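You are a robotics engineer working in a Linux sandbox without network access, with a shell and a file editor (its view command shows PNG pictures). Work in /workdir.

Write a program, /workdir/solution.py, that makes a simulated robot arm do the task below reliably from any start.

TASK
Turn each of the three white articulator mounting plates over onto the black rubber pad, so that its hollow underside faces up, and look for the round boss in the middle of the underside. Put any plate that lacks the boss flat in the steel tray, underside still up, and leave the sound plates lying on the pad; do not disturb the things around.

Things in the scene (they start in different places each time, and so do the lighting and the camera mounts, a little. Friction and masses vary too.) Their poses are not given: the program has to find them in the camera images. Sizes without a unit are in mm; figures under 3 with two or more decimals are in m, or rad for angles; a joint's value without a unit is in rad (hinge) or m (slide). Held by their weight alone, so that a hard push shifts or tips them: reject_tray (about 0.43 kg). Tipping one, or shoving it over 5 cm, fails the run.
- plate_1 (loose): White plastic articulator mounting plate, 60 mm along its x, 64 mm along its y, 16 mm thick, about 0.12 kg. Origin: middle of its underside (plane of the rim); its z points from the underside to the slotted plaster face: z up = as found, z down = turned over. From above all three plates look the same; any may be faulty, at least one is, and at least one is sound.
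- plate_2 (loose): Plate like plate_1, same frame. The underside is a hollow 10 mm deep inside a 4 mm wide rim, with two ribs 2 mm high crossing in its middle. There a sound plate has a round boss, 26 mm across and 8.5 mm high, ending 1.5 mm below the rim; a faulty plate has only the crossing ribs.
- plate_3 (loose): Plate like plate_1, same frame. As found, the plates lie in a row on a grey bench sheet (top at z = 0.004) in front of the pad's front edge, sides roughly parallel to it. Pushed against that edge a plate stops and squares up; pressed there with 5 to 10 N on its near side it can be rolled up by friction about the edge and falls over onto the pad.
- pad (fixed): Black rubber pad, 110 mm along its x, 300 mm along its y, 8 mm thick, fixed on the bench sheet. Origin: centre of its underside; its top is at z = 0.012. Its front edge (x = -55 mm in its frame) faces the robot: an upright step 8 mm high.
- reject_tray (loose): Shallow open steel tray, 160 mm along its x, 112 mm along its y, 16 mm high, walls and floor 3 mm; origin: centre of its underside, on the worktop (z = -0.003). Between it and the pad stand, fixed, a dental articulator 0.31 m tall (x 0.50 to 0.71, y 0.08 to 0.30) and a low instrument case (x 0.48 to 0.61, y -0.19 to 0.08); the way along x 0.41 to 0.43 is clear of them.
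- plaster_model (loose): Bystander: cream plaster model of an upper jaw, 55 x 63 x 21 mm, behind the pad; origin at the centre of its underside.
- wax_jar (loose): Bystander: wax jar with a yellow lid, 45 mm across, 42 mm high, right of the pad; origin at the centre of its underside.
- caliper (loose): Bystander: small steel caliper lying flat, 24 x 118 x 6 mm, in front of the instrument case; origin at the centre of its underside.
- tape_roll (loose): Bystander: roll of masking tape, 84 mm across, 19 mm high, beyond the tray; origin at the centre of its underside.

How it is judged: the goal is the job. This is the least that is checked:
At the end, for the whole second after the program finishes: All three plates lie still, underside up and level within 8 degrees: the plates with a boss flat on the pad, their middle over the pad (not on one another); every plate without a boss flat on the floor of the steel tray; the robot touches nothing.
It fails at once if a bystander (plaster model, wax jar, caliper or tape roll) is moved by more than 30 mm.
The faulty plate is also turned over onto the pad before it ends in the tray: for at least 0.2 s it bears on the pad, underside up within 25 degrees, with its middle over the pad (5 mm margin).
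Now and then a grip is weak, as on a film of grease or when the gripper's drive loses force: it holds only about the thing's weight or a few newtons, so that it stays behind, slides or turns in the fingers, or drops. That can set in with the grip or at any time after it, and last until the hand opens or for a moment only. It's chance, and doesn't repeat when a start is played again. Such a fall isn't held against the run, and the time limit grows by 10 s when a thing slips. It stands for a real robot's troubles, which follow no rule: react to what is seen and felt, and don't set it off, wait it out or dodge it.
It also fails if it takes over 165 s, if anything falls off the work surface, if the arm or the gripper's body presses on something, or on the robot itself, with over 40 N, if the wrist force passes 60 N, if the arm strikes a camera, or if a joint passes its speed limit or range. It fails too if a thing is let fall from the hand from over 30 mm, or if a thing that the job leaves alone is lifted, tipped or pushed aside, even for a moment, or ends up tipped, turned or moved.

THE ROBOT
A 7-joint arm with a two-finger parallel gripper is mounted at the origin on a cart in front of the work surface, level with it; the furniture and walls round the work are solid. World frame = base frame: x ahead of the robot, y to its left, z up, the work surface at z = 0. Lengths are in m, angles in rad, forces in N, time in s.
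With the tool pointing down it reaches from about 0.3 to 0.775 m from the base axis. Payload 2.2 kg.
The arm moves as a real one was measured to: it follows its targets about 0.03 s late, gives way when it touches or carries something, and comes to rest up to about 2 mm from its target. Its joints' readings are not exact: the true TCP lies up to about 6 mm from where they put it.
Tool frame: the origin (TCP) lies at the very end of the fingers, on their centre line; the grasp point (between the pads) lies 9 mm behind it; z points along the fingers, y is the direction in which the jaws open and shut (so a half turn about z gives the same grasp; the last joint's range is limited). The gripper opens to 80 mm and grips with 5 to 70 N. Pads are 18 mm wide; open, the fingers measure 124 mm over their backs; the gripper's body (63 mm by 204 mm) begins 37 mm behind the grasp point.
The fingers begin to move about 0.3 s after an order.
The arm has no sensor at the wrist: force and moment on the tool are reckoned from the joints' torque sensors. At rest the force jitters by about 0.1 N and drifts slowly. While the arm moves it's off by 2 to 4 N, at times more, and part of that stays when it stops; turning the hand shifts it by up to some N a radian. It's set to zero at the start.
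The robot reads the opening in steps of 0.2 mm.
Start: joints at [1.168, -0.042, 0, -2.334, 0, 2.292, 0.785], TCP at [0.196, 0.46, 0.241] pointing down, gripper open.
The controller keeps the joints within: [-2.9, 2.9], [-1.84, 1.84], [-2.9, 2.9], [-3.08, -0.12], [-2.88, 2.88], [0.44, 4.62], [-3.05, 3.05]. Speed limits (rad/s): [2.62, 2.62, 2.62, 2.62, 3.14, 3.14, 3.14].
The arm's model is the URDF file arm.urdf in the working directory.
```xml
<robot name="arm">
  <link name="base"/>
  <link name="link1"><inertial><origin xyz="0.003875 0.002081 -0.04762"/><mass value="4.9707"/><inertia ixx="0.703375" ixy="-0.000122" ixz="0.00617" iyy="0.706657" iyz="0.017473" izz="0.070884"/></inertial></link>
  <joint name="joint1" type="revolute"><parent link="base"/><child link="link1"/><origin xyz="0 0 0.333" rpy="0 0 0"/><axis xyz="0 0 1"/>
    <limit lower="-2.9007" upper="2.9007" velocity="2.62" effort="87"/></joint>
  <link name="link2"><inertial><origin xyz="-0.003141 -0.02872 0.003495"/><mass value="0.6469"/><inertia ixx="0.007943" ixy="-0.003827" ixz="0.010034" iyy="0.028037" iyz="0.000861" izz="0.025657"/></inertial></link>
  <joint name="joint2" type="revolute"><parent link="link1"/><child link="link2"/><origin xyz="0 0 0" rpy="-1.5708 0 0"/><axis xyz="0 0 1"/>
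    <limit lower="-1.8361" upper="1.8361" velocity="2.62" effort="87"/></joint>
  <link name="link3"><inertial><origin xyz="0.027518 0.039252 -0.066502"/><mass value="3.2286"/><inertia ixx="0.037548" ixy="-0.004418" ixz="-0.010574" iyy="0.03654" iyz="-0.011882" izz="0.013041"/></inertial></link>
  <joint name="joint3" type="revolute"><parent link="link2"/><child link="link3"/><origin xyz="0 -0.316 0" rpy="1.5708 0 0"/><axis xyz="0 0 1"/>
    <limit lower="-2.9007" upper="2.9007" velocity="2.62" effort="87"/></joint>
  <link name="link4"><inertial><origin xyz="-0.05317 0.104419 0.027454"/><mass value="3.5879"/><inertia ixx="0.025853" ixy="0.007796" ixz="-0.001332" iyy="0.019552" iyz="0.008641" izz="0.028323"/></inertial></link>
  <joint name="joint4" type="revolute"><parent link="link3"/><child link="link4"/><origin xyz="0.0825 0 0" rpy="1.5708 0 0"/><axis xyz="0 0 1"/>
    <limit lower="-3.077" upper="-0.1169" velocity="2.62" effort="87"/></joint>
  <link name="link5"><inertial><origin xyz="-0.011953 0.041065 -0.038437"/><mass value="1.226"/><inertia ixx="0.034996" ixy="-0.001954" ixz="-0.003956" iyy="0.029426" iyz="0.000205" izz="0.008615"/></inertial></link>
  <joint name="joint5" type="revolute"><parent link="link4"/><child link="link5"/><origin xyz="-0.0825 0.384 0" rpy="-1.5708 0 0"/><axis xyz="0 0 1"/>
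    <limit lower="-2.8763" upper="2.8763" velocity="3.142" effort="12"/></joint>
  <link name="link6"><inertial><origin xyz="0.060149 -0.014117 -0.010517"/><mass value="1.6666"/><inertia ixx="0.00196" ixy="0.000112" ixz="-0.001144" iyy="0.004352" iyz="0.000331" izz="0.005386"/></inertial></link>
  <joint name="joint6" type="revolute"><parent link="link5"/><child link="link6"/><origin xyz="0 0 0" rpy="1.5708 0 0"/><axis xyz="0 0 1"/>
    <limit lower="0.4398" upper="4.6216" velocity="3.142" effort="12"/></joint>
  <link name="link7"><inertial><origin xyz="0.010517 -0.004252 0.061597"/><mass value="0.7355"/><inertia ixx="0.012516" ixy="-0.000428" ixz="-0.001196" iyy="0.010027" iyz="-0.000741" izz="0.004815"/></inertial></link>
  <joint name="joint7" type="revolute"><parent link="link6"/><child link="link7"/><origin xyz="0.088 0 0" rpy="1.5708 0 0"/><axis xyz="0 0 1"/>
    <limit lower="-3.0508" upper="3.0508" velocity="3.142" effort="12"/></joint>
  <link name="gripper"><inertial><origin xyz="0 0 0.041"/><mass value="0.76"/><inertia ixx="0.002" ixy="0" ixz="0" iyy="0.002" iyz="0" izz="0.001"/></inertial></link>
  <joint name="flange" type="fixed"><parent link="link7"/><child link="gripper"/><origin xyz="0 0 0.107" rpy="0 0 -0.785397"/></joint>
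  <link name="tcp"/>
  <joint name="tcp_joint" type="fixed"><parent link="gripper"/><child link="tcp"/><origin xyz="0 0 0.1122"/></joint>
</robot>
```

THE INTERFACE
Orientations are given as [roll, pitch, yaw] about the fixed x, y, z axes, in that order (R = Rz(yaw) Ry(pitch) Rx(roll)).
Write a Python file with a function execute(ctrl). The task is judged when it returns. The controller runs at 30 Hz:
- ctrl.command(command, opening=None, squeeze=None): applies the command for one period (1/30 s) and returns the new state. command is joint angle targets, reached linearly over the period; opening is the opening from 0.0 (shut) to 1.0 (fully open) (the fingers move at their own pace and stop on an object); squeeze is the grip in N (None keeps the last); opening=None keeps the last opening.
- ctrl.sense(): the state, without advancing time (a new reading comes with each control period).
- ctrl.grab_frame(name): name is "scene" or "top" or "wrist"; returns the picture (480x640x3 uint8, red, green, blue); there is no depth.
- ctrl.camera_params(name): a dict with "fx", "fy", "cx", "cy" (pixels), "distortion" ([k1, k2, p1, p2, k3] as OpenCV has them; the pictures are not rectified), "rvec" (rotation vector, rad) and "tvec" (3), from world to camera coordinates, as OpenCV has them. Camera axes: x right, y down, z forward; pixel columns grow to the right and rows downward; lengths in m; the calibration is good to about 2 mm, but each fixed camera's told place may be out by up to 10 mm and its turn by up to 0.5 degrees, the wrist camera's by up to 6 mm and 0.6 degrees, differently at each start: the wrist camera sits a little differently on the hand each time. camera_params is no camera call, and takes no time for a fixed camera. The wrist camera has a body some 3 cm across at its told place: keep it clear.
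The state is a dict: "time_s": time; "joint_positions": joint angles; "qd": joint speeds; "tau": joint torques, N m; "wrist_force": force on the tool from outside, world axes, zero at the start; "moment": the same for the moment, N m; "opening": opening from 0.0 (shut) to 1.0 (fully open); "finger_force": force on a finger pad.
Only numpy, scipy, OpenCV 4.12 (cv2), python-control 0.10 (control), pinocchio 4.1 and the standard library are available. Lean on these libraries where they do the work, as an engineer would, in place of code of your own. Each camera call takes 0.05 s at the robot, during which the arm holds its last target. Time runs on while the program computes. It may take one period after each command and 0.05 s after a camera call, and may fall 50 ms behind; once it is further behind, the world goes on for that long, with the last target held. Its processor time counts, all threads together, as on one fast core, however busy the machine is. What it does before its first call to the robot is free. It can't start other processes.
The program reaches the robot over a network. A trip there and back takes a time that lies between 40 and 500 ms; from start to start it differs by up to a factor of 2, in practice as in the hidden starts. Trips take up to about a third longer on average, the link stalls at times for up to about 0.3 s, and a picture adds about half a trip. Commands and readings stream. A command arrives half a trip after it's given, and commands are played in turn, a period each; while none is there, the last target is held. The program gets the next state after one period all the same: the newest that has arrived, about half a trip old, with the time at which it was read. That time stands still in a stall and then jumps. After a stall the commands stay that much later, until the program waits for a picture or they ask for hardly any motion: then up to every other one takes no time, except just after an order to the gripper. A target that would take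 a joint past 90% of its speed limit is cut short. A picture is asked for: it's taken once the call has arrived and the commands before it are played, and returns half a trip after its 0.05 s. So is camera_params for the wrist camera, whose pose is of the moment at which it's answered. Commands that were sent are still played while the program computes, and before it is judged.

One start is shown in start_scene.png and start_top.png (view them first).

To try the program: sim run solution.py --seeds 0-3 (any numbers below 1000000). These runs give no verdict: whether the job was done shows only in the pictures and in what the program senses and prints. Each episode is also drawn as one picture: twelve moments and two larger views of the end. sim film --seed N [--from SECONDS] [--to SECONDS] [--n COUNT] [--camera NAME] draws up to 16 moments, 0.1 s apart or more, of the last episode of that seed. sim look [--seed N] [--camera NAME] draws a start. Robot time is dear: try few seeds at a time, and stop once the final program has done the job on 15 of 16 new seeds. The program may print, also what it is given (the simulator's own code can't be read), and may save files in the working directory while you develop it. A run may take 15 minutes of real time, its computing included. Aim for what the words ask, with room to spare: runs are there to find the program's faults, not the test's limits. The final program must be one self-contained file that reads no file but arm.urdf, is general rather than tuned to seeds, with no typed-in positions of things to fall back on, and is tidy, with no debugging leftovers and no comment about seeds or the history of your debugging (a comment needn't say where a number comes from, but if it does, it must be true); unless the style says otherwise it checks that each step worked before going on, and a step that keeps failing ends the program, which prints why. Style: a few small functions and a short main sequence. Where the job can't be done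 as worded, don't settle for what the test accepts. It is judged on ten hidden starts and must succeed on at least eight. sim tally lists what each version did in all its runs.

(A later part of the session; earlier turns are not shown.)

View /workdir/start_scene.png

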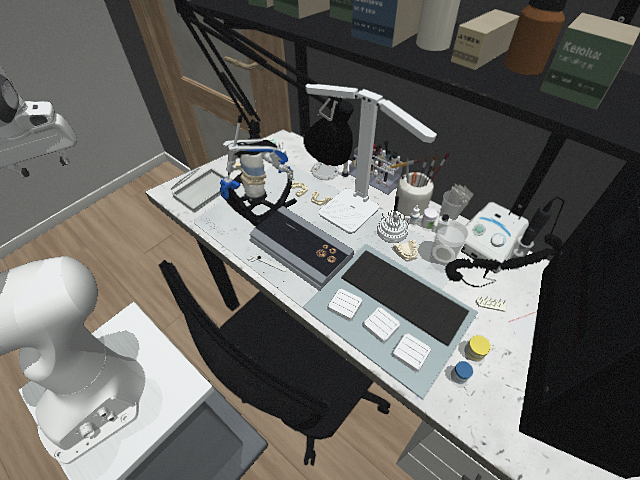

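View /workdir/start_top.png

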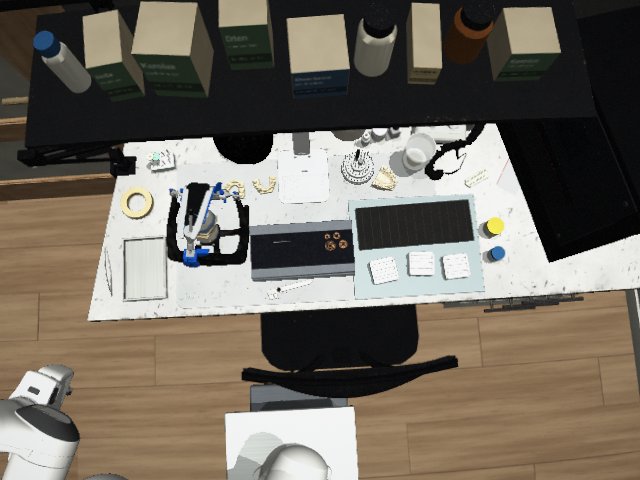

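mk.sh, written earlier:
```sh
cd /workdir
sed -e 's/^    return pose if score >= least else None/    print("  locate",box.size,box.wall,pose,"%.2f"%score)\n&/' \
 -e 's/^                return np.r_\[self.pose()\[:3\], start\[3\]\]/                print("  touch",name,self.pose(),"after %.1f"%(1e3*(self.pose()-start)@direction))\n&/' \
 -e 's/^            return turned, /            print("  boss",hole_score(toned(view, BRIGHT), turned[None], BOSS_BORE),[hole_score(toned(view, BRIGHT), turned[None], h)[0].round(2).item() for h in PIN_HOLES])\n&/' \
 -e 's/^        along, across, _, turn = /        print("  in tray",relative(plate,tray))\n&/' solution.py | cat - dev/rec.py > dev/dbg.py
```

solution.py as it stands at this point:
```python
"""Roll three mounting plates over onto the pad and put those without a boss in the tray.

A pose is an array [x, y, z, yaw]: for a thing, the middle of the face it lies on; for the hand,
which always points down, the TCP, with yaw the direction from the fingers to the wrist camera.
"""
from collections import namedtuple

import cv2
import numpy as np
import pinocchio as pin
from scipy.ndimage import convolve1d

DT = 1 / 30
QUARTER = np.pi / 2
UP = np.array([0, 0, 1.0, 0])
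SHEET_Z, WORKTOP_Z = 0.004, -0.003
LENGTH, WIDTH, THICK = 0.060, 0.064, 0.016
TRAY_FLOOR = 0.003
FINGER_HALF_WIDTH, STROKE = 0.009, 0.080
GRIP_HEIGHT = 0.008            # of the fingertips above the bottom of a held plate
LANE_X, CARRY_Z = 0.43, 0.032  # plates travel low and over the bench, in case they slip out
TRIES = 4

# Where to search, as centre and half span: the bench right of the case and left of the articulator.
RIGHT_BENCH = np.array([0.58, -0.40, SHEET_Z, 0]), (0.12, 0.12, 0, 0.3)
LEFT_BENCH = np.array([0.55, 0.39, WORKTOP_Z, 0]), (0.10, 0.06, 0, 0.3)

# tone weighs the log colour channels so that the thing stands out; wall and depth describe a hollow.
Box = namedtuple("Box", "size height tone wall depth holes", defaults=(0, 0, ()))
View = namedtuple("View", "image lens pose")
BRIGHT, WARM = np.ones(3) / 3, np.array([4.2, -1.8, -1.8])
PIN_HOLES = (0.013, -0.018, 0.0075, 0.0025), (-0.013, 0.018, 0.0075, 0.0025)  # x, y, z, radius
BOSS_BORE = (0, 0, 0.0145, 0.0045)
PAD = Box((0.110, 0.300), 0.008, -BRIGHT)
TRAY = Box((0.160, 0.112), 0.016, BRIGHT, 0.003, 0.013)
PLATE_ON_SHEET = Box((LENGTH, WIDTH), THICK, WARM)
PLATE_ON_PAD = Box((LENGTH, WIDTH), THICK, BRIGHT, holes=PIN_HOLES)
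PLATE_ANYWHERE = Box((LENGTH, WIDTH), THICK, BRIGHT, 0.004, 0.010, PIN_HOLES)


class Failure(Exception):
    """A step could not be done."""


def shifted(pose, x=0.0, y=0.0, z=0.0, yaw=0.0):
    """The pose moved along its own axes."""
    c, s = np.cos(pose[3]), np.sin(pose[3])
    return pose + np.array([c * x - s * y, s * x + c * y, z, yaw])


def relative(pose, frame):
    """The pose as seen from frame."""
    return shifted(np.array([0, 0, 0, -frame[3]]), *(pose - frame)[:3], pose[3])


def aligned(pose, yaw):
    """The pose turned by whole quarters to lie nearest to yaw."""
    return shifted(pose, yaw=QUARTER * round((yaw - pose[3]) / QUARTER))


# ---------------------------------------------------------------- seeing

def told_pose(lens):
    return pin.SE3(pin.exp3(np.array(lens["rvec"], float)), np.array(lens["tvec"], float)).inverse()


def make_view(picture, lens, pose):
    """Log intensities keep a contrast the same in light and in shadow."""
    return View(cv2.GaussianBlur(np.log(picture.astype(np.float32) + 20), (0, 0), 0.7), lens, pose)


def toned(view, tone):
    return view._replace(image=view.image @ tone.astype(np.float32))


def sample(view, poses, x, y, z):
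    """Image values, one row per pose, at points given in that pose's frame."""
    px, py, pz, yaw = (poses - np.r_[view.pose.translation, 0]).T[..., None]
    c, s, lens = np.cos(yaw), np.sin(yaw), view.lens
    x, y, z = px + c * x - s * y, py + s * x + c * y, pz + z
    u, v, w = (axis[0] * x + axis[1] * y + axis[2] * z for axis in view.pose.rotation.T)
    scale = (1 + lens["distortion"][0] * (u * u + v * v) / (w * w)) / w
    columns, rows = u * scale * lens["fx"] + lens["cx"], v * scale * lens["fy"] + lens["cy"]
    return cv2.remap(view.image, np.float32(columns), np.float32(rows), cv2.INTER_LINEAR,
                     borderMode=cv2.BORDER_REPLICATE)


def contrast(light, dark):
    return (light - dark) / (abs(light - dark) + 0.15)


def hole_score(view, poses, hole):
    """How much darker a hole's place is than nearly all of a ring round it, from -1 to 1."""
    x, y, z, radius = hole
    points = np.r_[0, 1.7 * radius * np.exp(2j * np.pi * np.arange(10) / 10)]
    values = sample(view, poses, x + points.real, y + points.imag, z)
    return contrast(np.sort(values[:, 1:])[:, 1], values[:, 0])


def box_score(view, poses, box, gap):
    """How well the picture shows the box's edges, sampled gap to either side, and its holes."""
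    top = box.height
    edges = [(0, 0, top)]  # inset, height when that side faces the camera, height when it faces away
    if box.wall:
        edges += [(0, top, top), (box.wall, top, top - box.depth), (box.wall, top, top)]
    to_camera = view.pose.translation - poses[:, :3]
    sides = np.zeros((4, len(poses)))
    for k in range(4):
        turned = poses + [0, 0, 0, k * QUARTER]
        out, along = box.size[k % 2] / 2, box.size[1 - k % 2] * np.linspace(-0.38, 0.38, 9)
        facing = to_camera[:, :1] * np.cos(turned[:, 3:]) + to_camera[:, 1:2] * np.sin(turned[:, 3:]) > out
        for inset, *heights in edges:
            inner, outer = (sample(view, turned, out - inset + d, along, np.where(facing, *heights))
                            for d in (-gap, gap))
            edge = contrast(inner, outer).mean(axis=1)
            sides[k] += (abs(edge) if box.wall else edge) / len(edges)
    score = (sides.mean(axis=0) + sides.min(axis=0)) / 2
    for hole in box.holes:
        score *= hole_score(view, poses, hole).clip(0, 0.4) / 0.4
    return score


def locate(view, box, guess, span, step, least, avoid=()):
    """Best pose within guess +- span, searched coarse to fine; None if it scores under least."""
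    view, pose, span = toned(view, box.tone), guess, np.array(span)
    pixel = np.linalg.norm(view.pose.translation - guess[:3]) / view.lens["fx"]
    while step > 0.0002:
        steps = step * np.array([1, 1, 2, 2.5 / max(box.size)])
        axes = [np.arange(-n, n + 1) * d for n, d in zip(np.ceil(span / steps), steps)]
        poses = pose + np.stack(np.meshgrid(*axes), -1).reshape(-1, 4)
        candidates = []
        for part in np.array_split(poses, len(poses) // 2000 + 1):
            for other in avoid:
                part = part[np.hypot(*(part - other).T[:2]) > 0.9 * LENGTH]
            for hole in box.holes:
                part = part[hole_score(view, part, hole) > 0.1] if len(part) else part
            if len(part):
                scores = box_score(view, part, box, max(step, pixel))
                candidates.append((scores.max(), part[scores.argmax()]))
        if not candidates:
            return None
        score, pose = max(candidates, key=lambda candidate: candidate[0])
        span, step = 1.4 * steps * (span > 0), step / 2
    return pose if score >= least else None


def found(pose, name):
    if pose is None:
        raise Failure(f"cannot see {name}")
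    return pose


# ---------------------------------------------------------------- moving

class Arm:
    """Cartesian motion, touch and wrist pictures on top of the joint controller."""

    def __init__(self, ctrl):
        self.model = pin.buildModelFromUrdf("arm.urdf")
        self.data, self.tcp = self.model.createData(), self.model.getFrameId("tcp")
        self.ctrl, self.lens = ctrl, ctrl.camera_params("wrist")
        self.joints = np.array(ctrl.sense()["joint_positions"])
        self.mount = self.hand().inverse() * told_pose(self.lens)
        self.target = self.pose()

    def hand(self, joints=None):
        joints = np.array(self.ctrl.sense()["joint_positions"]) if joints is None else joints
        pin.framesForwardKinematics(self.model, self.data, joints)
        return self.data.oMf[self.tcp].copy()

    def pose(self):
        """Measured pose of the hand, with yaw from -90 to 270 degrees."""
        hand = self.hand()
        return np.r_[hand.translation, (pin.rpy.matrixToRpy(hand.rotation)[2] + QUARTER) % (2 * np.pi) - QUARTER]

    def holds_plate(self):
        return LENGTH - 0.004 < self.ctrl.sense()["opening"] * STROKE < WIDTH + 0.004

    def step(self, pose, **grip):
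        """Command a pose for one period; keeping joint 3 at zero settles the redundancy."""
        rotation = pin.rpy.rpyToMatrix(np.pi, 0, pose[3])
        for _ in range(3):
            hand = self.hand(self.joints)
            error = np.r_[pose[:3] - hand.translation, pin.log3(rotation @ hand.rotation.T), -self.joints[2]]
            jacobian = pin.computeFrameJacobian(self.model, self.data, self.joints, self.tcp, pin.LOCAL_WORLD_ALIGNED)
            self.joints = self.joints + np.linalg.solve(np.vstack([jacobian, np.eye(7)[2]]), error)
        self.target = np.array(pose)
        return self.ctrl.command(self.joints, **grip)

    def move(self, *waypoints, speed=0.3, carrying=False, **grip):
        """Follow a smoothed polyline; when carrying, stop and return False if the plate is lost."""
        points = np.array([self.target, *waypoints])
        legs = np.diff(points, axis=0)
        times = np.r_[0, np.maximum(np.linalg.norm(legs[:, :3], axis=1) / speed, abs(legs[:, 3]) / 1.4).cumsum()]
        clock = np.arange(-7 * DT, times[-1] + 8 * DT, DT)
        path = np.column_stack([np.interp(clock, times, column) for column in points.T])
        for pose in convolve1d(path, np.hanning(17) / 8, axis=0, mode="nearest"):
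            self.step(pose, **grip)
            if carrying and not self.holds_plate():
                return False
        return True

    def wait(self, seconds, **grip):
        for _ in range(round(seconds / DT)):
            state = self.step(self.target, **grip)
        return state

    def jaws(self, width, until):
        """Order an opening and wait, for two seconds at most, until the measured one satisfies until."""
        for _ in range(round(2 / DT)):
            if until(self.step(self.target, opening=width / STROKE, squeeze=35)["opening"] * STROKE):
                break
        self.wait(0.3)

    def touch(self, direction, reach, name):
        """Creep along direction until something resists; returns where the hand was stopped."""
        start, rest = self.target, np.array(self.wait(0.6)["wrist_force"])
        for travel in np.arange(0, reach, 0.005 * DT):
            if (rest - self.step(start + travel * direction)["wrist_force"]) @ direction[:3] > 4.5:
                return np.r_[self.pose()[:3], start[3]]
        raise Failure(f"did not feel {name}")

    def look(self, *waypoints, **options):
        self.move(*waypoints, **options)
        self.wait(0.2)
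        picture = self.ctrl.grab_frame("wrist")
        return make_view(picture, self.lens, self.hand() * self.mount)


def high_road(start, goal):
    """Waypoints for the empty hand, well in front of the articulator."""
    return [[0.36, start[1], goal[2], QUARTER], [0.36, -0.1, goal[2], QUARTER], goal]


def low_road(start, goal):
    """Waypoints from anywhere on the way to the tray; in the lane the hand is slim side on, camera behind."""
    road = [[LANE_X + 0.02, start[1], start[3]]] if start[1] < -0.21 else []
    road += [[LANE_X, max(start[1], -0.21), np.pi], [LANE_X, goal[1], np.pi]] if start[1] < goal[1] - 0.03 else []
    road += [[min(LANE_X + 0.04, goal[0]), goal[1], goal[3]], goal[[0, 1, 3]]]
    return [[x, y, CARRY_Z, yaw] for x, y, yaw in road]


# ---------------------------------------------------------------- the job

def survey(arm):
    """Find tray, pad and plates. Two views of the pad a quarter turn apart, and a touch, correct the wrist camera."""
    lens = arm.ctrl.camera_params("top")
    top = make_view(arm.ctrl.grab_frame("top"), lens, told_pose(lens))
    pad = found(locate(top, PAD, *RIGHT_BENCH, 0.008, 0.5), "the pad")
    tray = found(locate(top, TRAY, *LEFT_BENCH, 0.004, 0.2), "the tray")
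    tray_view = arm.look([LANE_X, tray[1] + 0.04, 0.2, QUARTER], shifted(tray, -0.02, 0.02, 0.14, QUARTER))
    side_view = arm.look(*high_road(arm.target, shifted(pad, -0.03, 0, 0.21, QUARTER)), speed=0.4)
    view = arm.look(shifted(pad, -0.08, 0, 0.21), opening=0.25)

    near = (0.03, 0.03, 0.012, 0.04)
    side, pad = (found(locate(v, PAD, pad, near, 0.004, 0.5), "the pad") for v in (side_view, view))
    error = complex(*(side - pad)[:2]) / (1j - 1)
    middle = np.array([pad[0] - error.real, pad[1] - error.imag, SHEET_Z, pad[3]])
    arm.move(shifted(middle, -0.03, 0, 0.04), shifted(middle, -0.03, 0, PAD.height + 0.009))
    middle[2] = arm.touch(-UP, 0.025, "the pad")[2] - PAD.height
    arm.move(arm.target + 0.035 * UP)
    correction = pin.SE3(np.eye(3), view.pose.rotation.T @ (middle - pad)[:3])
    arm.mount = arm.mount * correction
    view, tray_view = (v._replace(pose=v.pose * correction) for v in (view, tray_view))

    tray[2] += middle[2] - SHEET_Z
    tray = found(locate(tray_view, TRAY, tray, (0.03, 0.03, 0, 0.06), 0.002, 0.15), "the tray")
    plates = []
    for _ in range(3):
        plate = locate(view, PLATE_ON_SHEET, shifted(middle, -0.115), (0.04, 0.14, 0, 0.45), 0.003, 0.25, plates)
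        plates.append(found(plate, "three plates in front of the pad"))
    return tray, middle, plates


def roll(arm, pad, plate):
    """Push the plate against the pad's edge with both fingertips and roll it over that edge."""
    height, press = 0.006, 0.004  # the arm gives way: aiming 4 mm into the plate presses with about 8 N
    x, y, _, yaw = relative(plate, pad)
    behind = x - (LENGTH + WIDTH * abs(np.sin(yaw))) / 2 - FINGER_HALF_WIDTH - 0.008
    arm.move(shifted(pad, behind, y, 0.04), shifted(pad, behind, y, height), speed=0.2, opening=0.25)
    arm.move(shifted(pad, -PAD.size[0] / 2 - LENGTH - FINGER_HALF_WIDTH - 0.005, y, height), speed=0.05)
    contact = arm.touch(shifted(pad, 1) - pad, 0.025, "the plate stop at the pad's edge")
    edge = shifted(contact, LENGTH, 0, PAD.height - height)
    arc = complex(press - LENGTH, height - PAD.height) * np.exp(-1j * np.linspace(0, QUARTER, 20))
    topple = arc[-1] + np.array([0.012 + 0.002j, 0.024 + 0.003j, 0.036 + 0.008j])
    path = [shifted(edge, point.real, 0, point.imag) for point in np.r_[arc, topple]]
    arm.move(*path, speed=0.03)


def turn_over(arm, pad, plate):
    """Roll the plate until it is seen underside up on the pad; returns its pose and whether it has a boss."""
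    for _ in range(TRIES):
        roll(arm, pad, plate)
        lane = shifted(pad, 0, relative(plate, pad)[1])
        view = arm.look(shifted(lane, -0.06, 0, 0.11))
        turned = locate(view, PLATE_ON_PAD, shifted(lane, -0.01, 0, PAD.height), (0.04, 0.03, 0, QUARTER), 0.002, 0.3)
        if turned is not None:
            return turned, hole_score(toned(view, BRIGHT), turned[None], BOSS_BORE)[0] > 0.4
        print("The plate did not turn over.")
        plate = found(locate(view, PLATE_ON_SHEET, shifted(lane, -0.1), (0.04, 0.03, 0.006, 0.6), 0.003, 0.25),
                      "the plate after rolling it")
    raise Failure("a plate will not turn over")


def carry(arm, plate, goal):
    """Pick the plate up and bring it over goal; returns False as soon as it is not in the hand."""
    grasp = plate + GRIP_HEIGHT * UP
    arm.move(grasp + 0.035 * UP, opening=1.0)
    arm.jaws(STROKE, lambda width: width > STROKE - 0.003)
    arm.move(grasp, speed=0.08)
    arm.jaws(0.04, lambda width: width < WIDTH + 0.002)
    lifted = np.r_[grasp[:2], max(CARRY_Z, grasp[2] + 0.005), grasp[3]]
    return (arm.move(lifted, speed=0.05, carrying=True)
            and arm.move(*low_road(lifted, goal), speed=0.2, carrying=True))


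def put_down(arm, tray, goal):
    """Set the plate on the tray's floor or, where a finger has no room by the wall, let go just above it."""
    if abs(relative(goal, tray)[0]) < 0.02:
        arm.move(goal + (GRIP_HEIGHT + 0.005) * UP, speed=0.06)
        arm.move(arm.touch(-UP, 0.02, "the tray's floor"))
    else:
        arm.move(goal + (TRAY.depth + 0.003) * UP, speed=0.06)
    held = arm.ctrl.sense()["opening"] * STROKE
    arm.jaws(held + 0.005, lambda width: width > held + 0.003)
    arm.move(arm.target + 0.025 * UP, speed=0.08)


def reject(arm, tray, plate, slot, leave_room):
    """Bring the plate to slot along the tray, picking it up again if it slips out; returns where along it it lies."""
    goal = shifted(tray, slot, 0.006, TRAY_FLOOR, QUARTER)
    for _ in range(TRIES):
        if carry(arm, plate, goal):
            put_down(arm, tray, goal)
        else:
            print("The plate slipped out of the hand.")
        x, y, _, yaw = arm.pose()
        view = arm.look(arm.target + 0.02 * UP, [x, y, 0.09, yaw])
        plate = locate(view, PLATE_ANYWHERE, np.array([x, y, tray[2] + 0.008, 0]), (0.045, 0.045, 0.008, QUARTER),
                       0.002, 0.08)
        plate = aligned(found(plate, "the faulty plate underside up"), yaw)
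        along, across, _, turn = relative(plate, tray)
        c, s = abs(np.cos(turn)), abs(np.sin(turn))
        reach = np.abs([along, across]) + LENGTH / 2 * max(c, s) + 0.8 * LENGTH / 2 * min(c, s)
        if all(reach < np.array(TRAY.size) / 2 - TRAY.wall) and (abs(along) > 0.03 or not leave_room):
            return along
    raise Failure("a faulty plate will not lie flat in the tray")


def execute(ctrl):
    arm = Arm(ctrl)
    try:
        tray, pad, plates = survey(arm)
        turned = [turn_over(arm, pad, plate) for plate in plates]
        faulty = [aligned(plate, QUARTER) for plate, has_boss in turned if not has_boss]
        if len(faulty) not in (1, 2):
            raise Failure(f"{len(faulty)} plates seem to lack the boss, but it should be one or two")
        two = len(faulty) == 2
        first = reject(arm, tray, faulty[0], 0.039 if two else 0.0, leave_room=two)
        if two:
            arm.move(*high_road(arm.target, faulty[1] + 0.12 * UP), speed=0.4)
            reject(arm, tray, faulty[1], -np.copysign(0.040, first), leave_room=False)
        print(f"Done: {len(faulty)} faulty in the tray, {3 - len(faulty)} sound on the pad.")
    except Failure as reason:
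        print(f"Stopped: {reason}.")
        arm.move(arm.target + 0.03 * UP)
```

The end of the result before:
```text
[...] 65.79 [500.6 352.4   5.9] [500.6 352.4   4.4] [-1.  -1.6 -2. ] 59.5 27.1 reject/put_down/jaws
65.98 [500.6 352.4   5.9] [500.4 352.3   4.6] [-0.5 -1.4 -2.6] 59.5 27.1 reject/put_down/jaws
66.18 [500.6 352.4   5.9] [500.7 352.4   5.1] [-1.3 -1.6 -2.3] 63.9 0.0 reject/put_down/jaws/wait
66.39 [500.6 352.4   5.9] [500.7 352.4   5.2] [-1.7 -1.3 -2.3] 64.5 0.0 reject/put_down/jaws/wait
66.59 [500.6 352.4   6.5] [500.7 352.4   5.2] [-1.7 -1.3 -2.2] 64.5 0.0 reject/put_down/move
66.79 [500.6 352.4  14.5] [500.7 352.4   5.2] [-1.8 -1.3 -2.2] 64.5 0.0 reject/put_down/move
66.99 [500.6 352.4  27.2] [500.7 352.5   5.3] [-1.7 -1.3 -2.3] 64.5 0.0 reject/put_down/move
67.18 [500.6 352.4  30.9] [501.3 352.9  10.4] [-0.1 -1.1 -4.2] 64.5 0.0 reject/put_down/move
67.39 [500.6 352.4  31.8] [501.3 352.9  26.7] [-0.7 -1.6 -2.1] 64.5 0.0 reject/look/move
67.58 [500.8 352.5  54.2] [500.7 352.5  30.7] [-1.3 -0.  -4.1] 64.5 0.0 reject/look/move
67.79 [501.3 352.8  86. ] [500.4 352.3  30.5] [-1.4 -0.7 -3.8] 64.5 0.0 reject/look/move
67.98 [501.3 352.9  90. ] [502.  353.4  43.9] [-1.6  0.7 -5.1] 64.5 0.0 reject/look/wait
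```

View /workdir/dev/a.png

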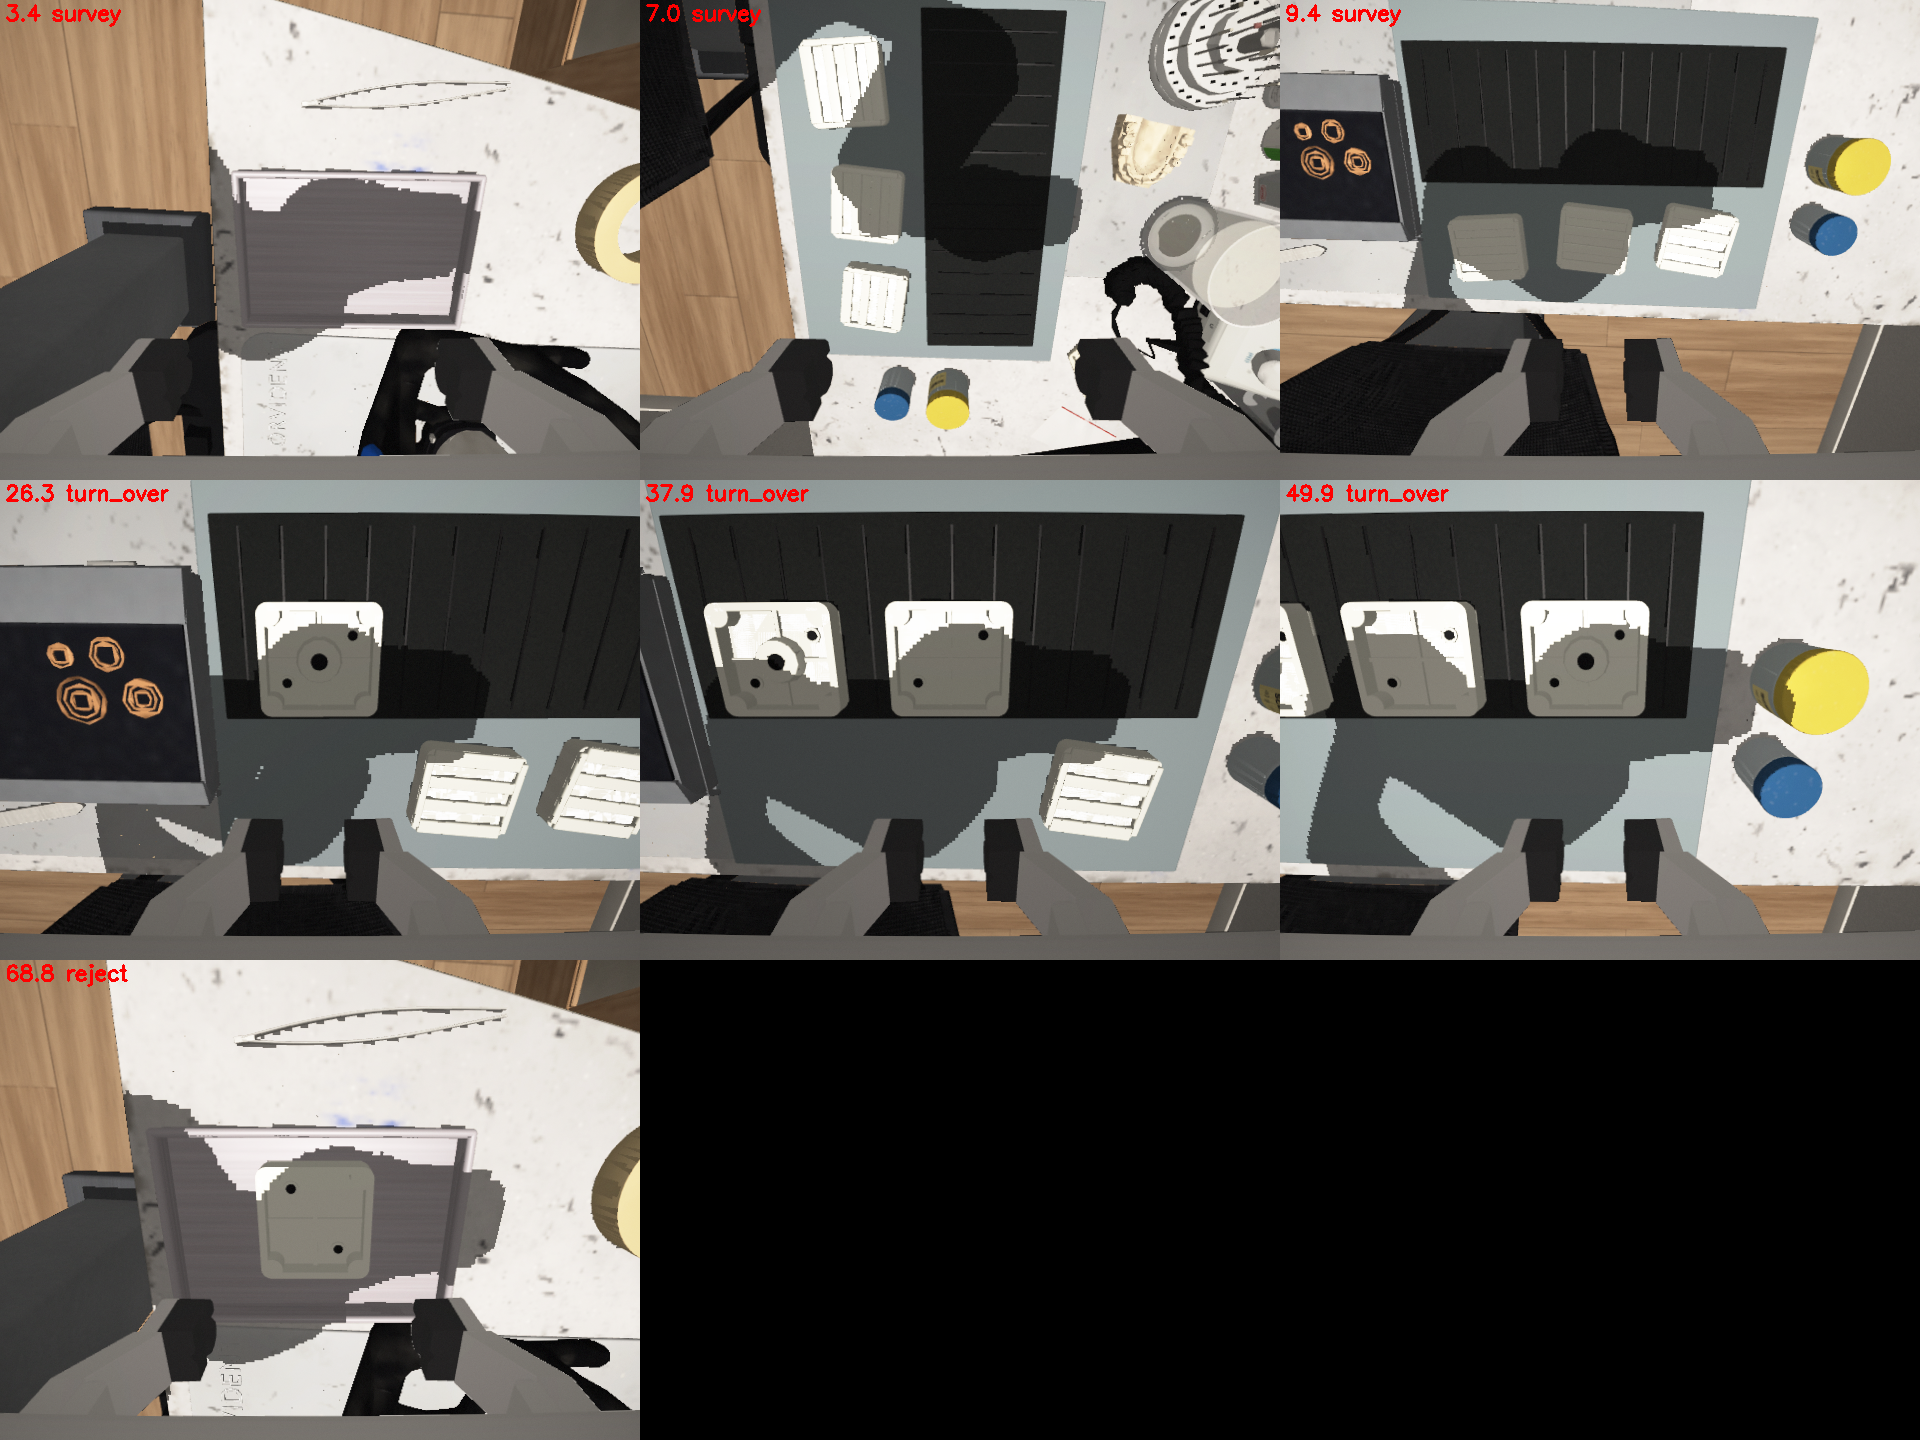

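```bash
cd /workdir; python3 - <<'E'
s=open('solution.py').read()
def rep(a,b):
    global s
    assert s.count(a)==1,a
    s=s.replace(a,b)
rep('''GRIP_HEIGHT = 0.008            # of the fingertips above the bottom of a held plate
LANE_X, CARRY_Z = 0.43, 0.032  # plates travel low and over the bench, in case they slip out
''','''GRIP_HEIGHT = 0.008  # of the fingertips above the bottom of a held plate
LANE_X = 0.43        # the clear way past the case and the articulator
''')
rep('''    for hole in box.holes:
        score *= hole_score(view, poses, hole).clip(0, 0.4) / 0.4
    return score''','''    for *centre, radius in box.holes:
        score += 0.3 * (ring(view, poses, centre, radius + gap) - ring(view, poses, centre, radius - gap)).mean(axis=1)
    return score''')
rep('''def hole_score(view, poses, hole):''','''def ring(view, poses, centre, radius):
    angles = np.linspace(0, 2 * np.pi, 10, endpoint=False)
    return sample(view, poses, centre[0] + radius * np.cos(angles), centre[1] + radius * np.sin(angles), centre[2])


def hole_score(view, poses, hole):''')
rep('''    x, y, z, radius = hole
    points = np.r_[0, 1.7 * radius * np.exp(2j * np.pi * np.arange(10) / 10)]
    values = sample(view, poses, x + points.real, y + points.imag, z)
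    return contrast(np.sort(values[:, 1:])[:, 1], values[:, 0])''','''    *centre, radius = hole
    return contrast(np.sort(ring(view, poses, centre, 1.7 * radius))[:, 1], sample(view, poses, *centre)[:, 0])''')
rep('hole) > 0.1] if','hole) > DARK] if')
rep('BOSS_BORE)[0] > 0.4','BOSS_BORE)[0] > DARK')
rep('BOSS_BORE = (0, 0, 0.0145, 0.0045)\n','BOSS_BORE = (0, 0, 0.0145, 0.0045)\nDARK = 0.6  # least hole_score of a real hole\n')
rep('''[2]]), error)
''','''[2]]), error)
            self.joints = self.joints.clip(self.model.lowerPositionLimit + 0.05, self.model.upperPositionLimit - 0.05)
''')
rep('''    def touch(self, direction, reach, name):
        """Creep along direction until something resists; returns where the hand was stopped."""''','''    def touch(self, direction, reach):
        """Creep along direction until something resists; returns where the hand was stopped, or None."""''')
rep('''        raise Failure(f"did not feel {name}")''','''        return None''')
rep('cannot see {name}','cannot find {name}')
rep('arm.touch(-UP, 0.025, "the pad")[2]','''found(arm.touch(-UP, 0.025), "the pad's top by touch")[2]''')
rep('''0.025, "the plate stop at the pad's edge")
''','''0.02)
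    if contact is None:
        arm.move(shifted(arm.target, -0.005), shifted(arm.target, -0.005, 0, 0.04), speed=0.05)
        return
''')
rep('''    road = [[LANE_X + 0.02, start[1], start[3]]] if start[1] < -0.21 else []
    road += [[LANE_X, max(start[1], -0.21), np.pi]''','''    road = [[LANE_X + 0.01, start[1], start[3]]] if start[1] < -0.16 else []
    road += [[LANE_X, max(start[1], -0.16), np.pi]''')
rep('CARRY_Z, yaw] for','start[2], yaw] for')
a=s.index('def carry('); b=s.index('def execute(')
s=s[:a]+'''def carry(arm, plate, goal, lift):
    """Pick the plate up and bring it, low over the bench, above goal; returns False as soon as it is lost."""
    grasp = plate + GRIP_HEIGHT * UP
    arm.move(grasp + 0.04 * UP, opening=1.0)
    arm.jaws(STROKE, lambda width: width > STROKE - 0.003)
    arm.move(grasp, speed=0.08)
    arm.jaws(0.04, lambda width: width < WIDTH + 0.002)
    return (arm.move(grasp + lift * UP, speed=0.05, carrying=True)
            and arm.move(*low_road(arm.target, goal), speed=0.17, carrying=True))


def put_down(arm, goal, by_wall):
    """Set the plate on the tray's floor. By the wall a finger has no room, so it lets go just above the wall."""
    if not arm.move(goal + (TRAY.depth + 0.003) * UP, speed=0.06, carrying=True):
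        return False
    if not by_wall:
        floor = arm.touch(-UP, 0.011)
        if floor is not None:
            arm.move(floor)
    held = arm.wait(0.3)["opening"] * STROKE
    arm.jaws(held + 0.005, lambda width: width > held + 0.003)
    return True


def find_released(arm):
    """Find the plate near the hand. It may lie tilted, so its height is where two lines of sight meet."""
    x, y, _, yaw = arm.pose()
    arm.move(arm.target + 0.025 * UP, speed=0.08)
    plate, span = np.array([x, y, 0.005, 0]), (0.055, 0.055, 0.016, QUARTER)
    normal, right = np.zeros((3, 3)), np.zeros(3)
    for aside in (0, 0.07):
        view = arm.look([x, y + aside, 0.11, yaw], opening=1.0)
        plate = found(locate(view, PLATE_ANYWHERE, plate, span, 0.002, 0.3), "the faulty plate underside up")
        sight = plate[:3] + [0, 0, THICK / 2] - view.pose.translation
        across = np.eye(3) - np.outer(sight, sight) / (sight @ sight)
        normal, right, span = normal + across, right + across @ view.pose.translation, (0.03, 0.03, 0.04, 0.3)
    return aligned(np.r_[np.linalg.solve(normal, right), plate[3]] - THICK / 2 * UP, yaw)


def flat_in(tray, plate):
    x, y, z, _ = relative(plate, tray)
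    return all(np.abs([x, y]) + LENGTH / 2 < np.array(TRAY.size) / 2) and z < TRAY_FLOOR + 0.004


def reject(arm, tray, plate, slot, leave_room=False):
    """Bring the plate to slot along the tray, picking it up again if it slips out; returns where along it it lies."""
    goal, lift = shifted(tray, slot, 0.006, TRAY_FLOOR, QUARTER), 0.013
    for _ in range(TRIES):
        if not (carry(arm, plate, goal, lift) and put_down(arm, goal, by_wall=slot != 0)):
            print("The plate slipped out of the hand.")
        plate, lift = find_released(arm), TRAY.height + 0.009
        along = relative(plate, tray)[0]
        if flat_in(tray, plate) and (abs(along) > 0.024 or not leave_room):
            return along
    raise Failure("a faulty plate will not lie flat in the tray")


'''+s[b:]
rep(', leave_room=False)\n        print',')\n        print')
open('solution.py','w').write(s)
E
sed -i 's/"  touch",name,/"  touch",/; s/along, across, _, turn = /along = /' dev/mk.sh; sh dev/mk.sh
cat > dev/drop.py <<'E'


TRIES=9
def execute(ctrl):
    arm=Arm(ctrl); tray,pad,plates=survey(arm)
    p,_=turn_over(arm,pad,plates[0])
    wall=tray[0]-.078
    conds=CONDS
    step=arm.step; st={'n':0}
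    def bad(pose,**g):
        if st['n']:
            st['n']-=1
            if not st['n']: g=dict(opening=.5)
        elif conds and _sys._getframe(1).f_locals.get('carrying') and arm.holds_plate() and ctrl.sense()['time_s']>st.get('t',0)+3 and conds[0](pose):
            conds.pop(0); st['n']=4; st['t']=ctrl.sense()['time_s']; g=dict(opening=.8); print('FORCED DROP',pose)
        return step(pose,**g)
    arm.step=bad
    reject(arm,tray,aligned(p,QUARTER),.039,True)
E
cat > dev/mkdrop.sh <<'E'
cd /workdir; sh dev/mk.sh; n=$(wc -l < dev/rec.py); (head -n -$n dev/dbg.py; sed "s/CONDS/$1/" dev/drop.py; cat dev/rec.py) > dev/dbgdrop.py
E
sh dev/mkdrop.sh '[lambda p:p[0]<pad[0]-.022, lambda p:p[1]>-.03, lambda p:p[1]>.15, lambda p:p[1]>.255, lambda p:p[1]>.33 and p[3]<2.5]'; sim run dev/dbgdrop.py --seeds 0-0
```

```text
seed 0: ran (126.48 s, 6.97 s of it while the program computed)
  peaks (forces smoothed over 0.04 s; joint_speed as a share of its limit): {'wrist_N': 14.13, 'joint_speed': 0.54}
  printed:
    0.9   locate (0.11, 0.3) 0 [ 0.588  -0.348   0.004  -0.0417] 0.86
    1.1   locate (0.16, 0.112) 0.003 [ 0.5443  0.3585 -0.003  -0.0352] 0.56
    10.2   locate (0.11, 0.3) 0 [ 0.5817 -0.356   0.007  -0.0396] 0.83
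    10.2   locate (0.11, 0.3) 0 [ 0.5782 -0.3525  0.006  -0.0396] 0.84
    14.1   touch [ 0.5507 -0.3506  0.0133 -0.0374] after 7.7
    14.8   locate (0.16, 0.112) 0.003 [ 0.5445  0.3552 -0.0017 -0.0273] 0.31
    14.8   locate (0.06, 0.064) 0 [ 0.4796 -0.3479  0.0053 -0.0689] 0.75
    14.8   locate (0.06, 0.064) 0 [ 0.4758 -0.4424  0.0053 -0.0835] 0.72
    14.8   locate (0.06, 0.064) 0 [ 0.4676 -0.2549  0.0053 -0.0249] 0.59
    20.2   touch [ 0.4587 -0.3467  0.0116 -0.0386] after 5.8
    26.6   locate (0.06, 0.064) 0 [ 0.565  -0.3514  0.0133 -0.0396] 1.48
    26.6   boss [0.9123] [0.9100000262260437, 0.9100000262260437]
    31.8 The plate slipped out of the hand.
    34.8   locate (0.06, 0.064) 0.004 [ 0.5668 -0.3489  0.016  -0.0391] 1.17
    36.6   locate (0.06, 0.064) 0.004 [ 0.5668 -0.3484  0.0155 -0.0293] 1.10
    36.6   in tray [ 0.0416 -0.7042  0.0153  1.5688]
    41.3 FORCED DROP [ 0.5569 -0.3499  0.0467  1.5415]
    42.3 The plate slipped out of the hand.
    45.4   locate (0.06, 0.064) 0.004 [ 0.5047 -0.3495  0.015  -0.0488] 0.98
    47.3   locate (0.06, 0.064) 0.004 [ 0.5037 -0.3438  0.0205 -0.0586] 0.87
    47.3   in tray [-0.02   -0.7071  0.0132  1.5395]
    54.3 FORCED DROP [ 0.43   -0.0263  0.0445  3.1416]
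    55.3 The plate slipped out of the hand.
    58.5   locate (0.06, 0.064) 0.004 [0.4085 0.0389 0.0045 1.416 ] 0.92
    60.3   locate (0.06, 0.064) 0.004 [0.4093 0.0379 0.002  1.3477] 0.87
    60.3   in tray [-0.127  -0.3201  0.0055  2.9458]
    65.9 FORCED DROP [0.43   0.1533 0.0368 3.1416]
    67.1 The plate slipped out of the hand.
    70.3   locate (0.06, 0.064) 0.004 [ 0.4298  0.2169  0.0025 -1.5039] 0.96
    72.0   locate (0.06, 0.064) 0.004 [ 0.4293  0.2172  0.004  -1.5039] 0.93
    72.0   in tray [-0.1114 -0.1413  0.0054  3.2358]
    77.2 FORCED DROP [0.43   0.2599 0.0368 3.1416]
    78.2 The plate slipped out of the hand.
    81.6   locate (0.06, 0.064) 0.004 [ 0.4258  0.3165  0.0115 -1.6211] 0.83
    83.4   locate (0.06, 0.064) 0.004 [ 0.4283  0.3143  0.0055 -1.6895] 0.83
    83.4   in tray [-0.1164 -0.0424  0.0104  3.0503]
    88.9 FORCED DROP [0.4471 0.3602 0.0417 2.4572]
    90.0 The plate slipped out of the hand.
    93.2   locate (0.06, 0.064) 0.004 [0.4387 0.3592 0.0125 0.3027] 0.93
    95.0   locate (0.06, 0.064) 0.004 [0.4389 0.3657 0.02   0.2344] 0.73
    95.0   in tray [-0.1062  0.0005  0.0128  1.8325]
    98.5 The plate slipped out of the hand.
    101.6   locate (0.06, 0.064) 0.004 [0.4211 0.3575 0.     0.332 ] 1.10
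    103.5   locate (0.06, 0.064) 0.004 [0.4209 0.3572 0.     0.332 ] 0.89
    103.5   in tray [-0.1235 -0.0009  0.0024  1.9302]
    106.9 The plate slipped out of the hand.
    110.1   locate (0.06, 0.064) 0.004 [0.4266 0.3584 0.     0.293 ] 1.06
    111.9   locate (0.06, 0.064) 0.004 [ 0.4266  0.3574 -0.001   0.293 ] 0.84
    111.9   in tray [-0.1181  0.0002  0.0024  1.8911]
    123.1   locate (0.06, 0.064) 0.004 [ 0.5818  0.3597  0.001  -0.0293] 1.10
    124.9   locate (0.06, 0.064) 0.004 [ 0.5815  0.36    0.001  -0.0293] 0.88
    124.9   in tray [0.037  0.0052 0.002  1.5688]
    124.9 end, log 2823
seed 0 drawn, picture: /workdir/pics/film_11_0.png
1 run
```

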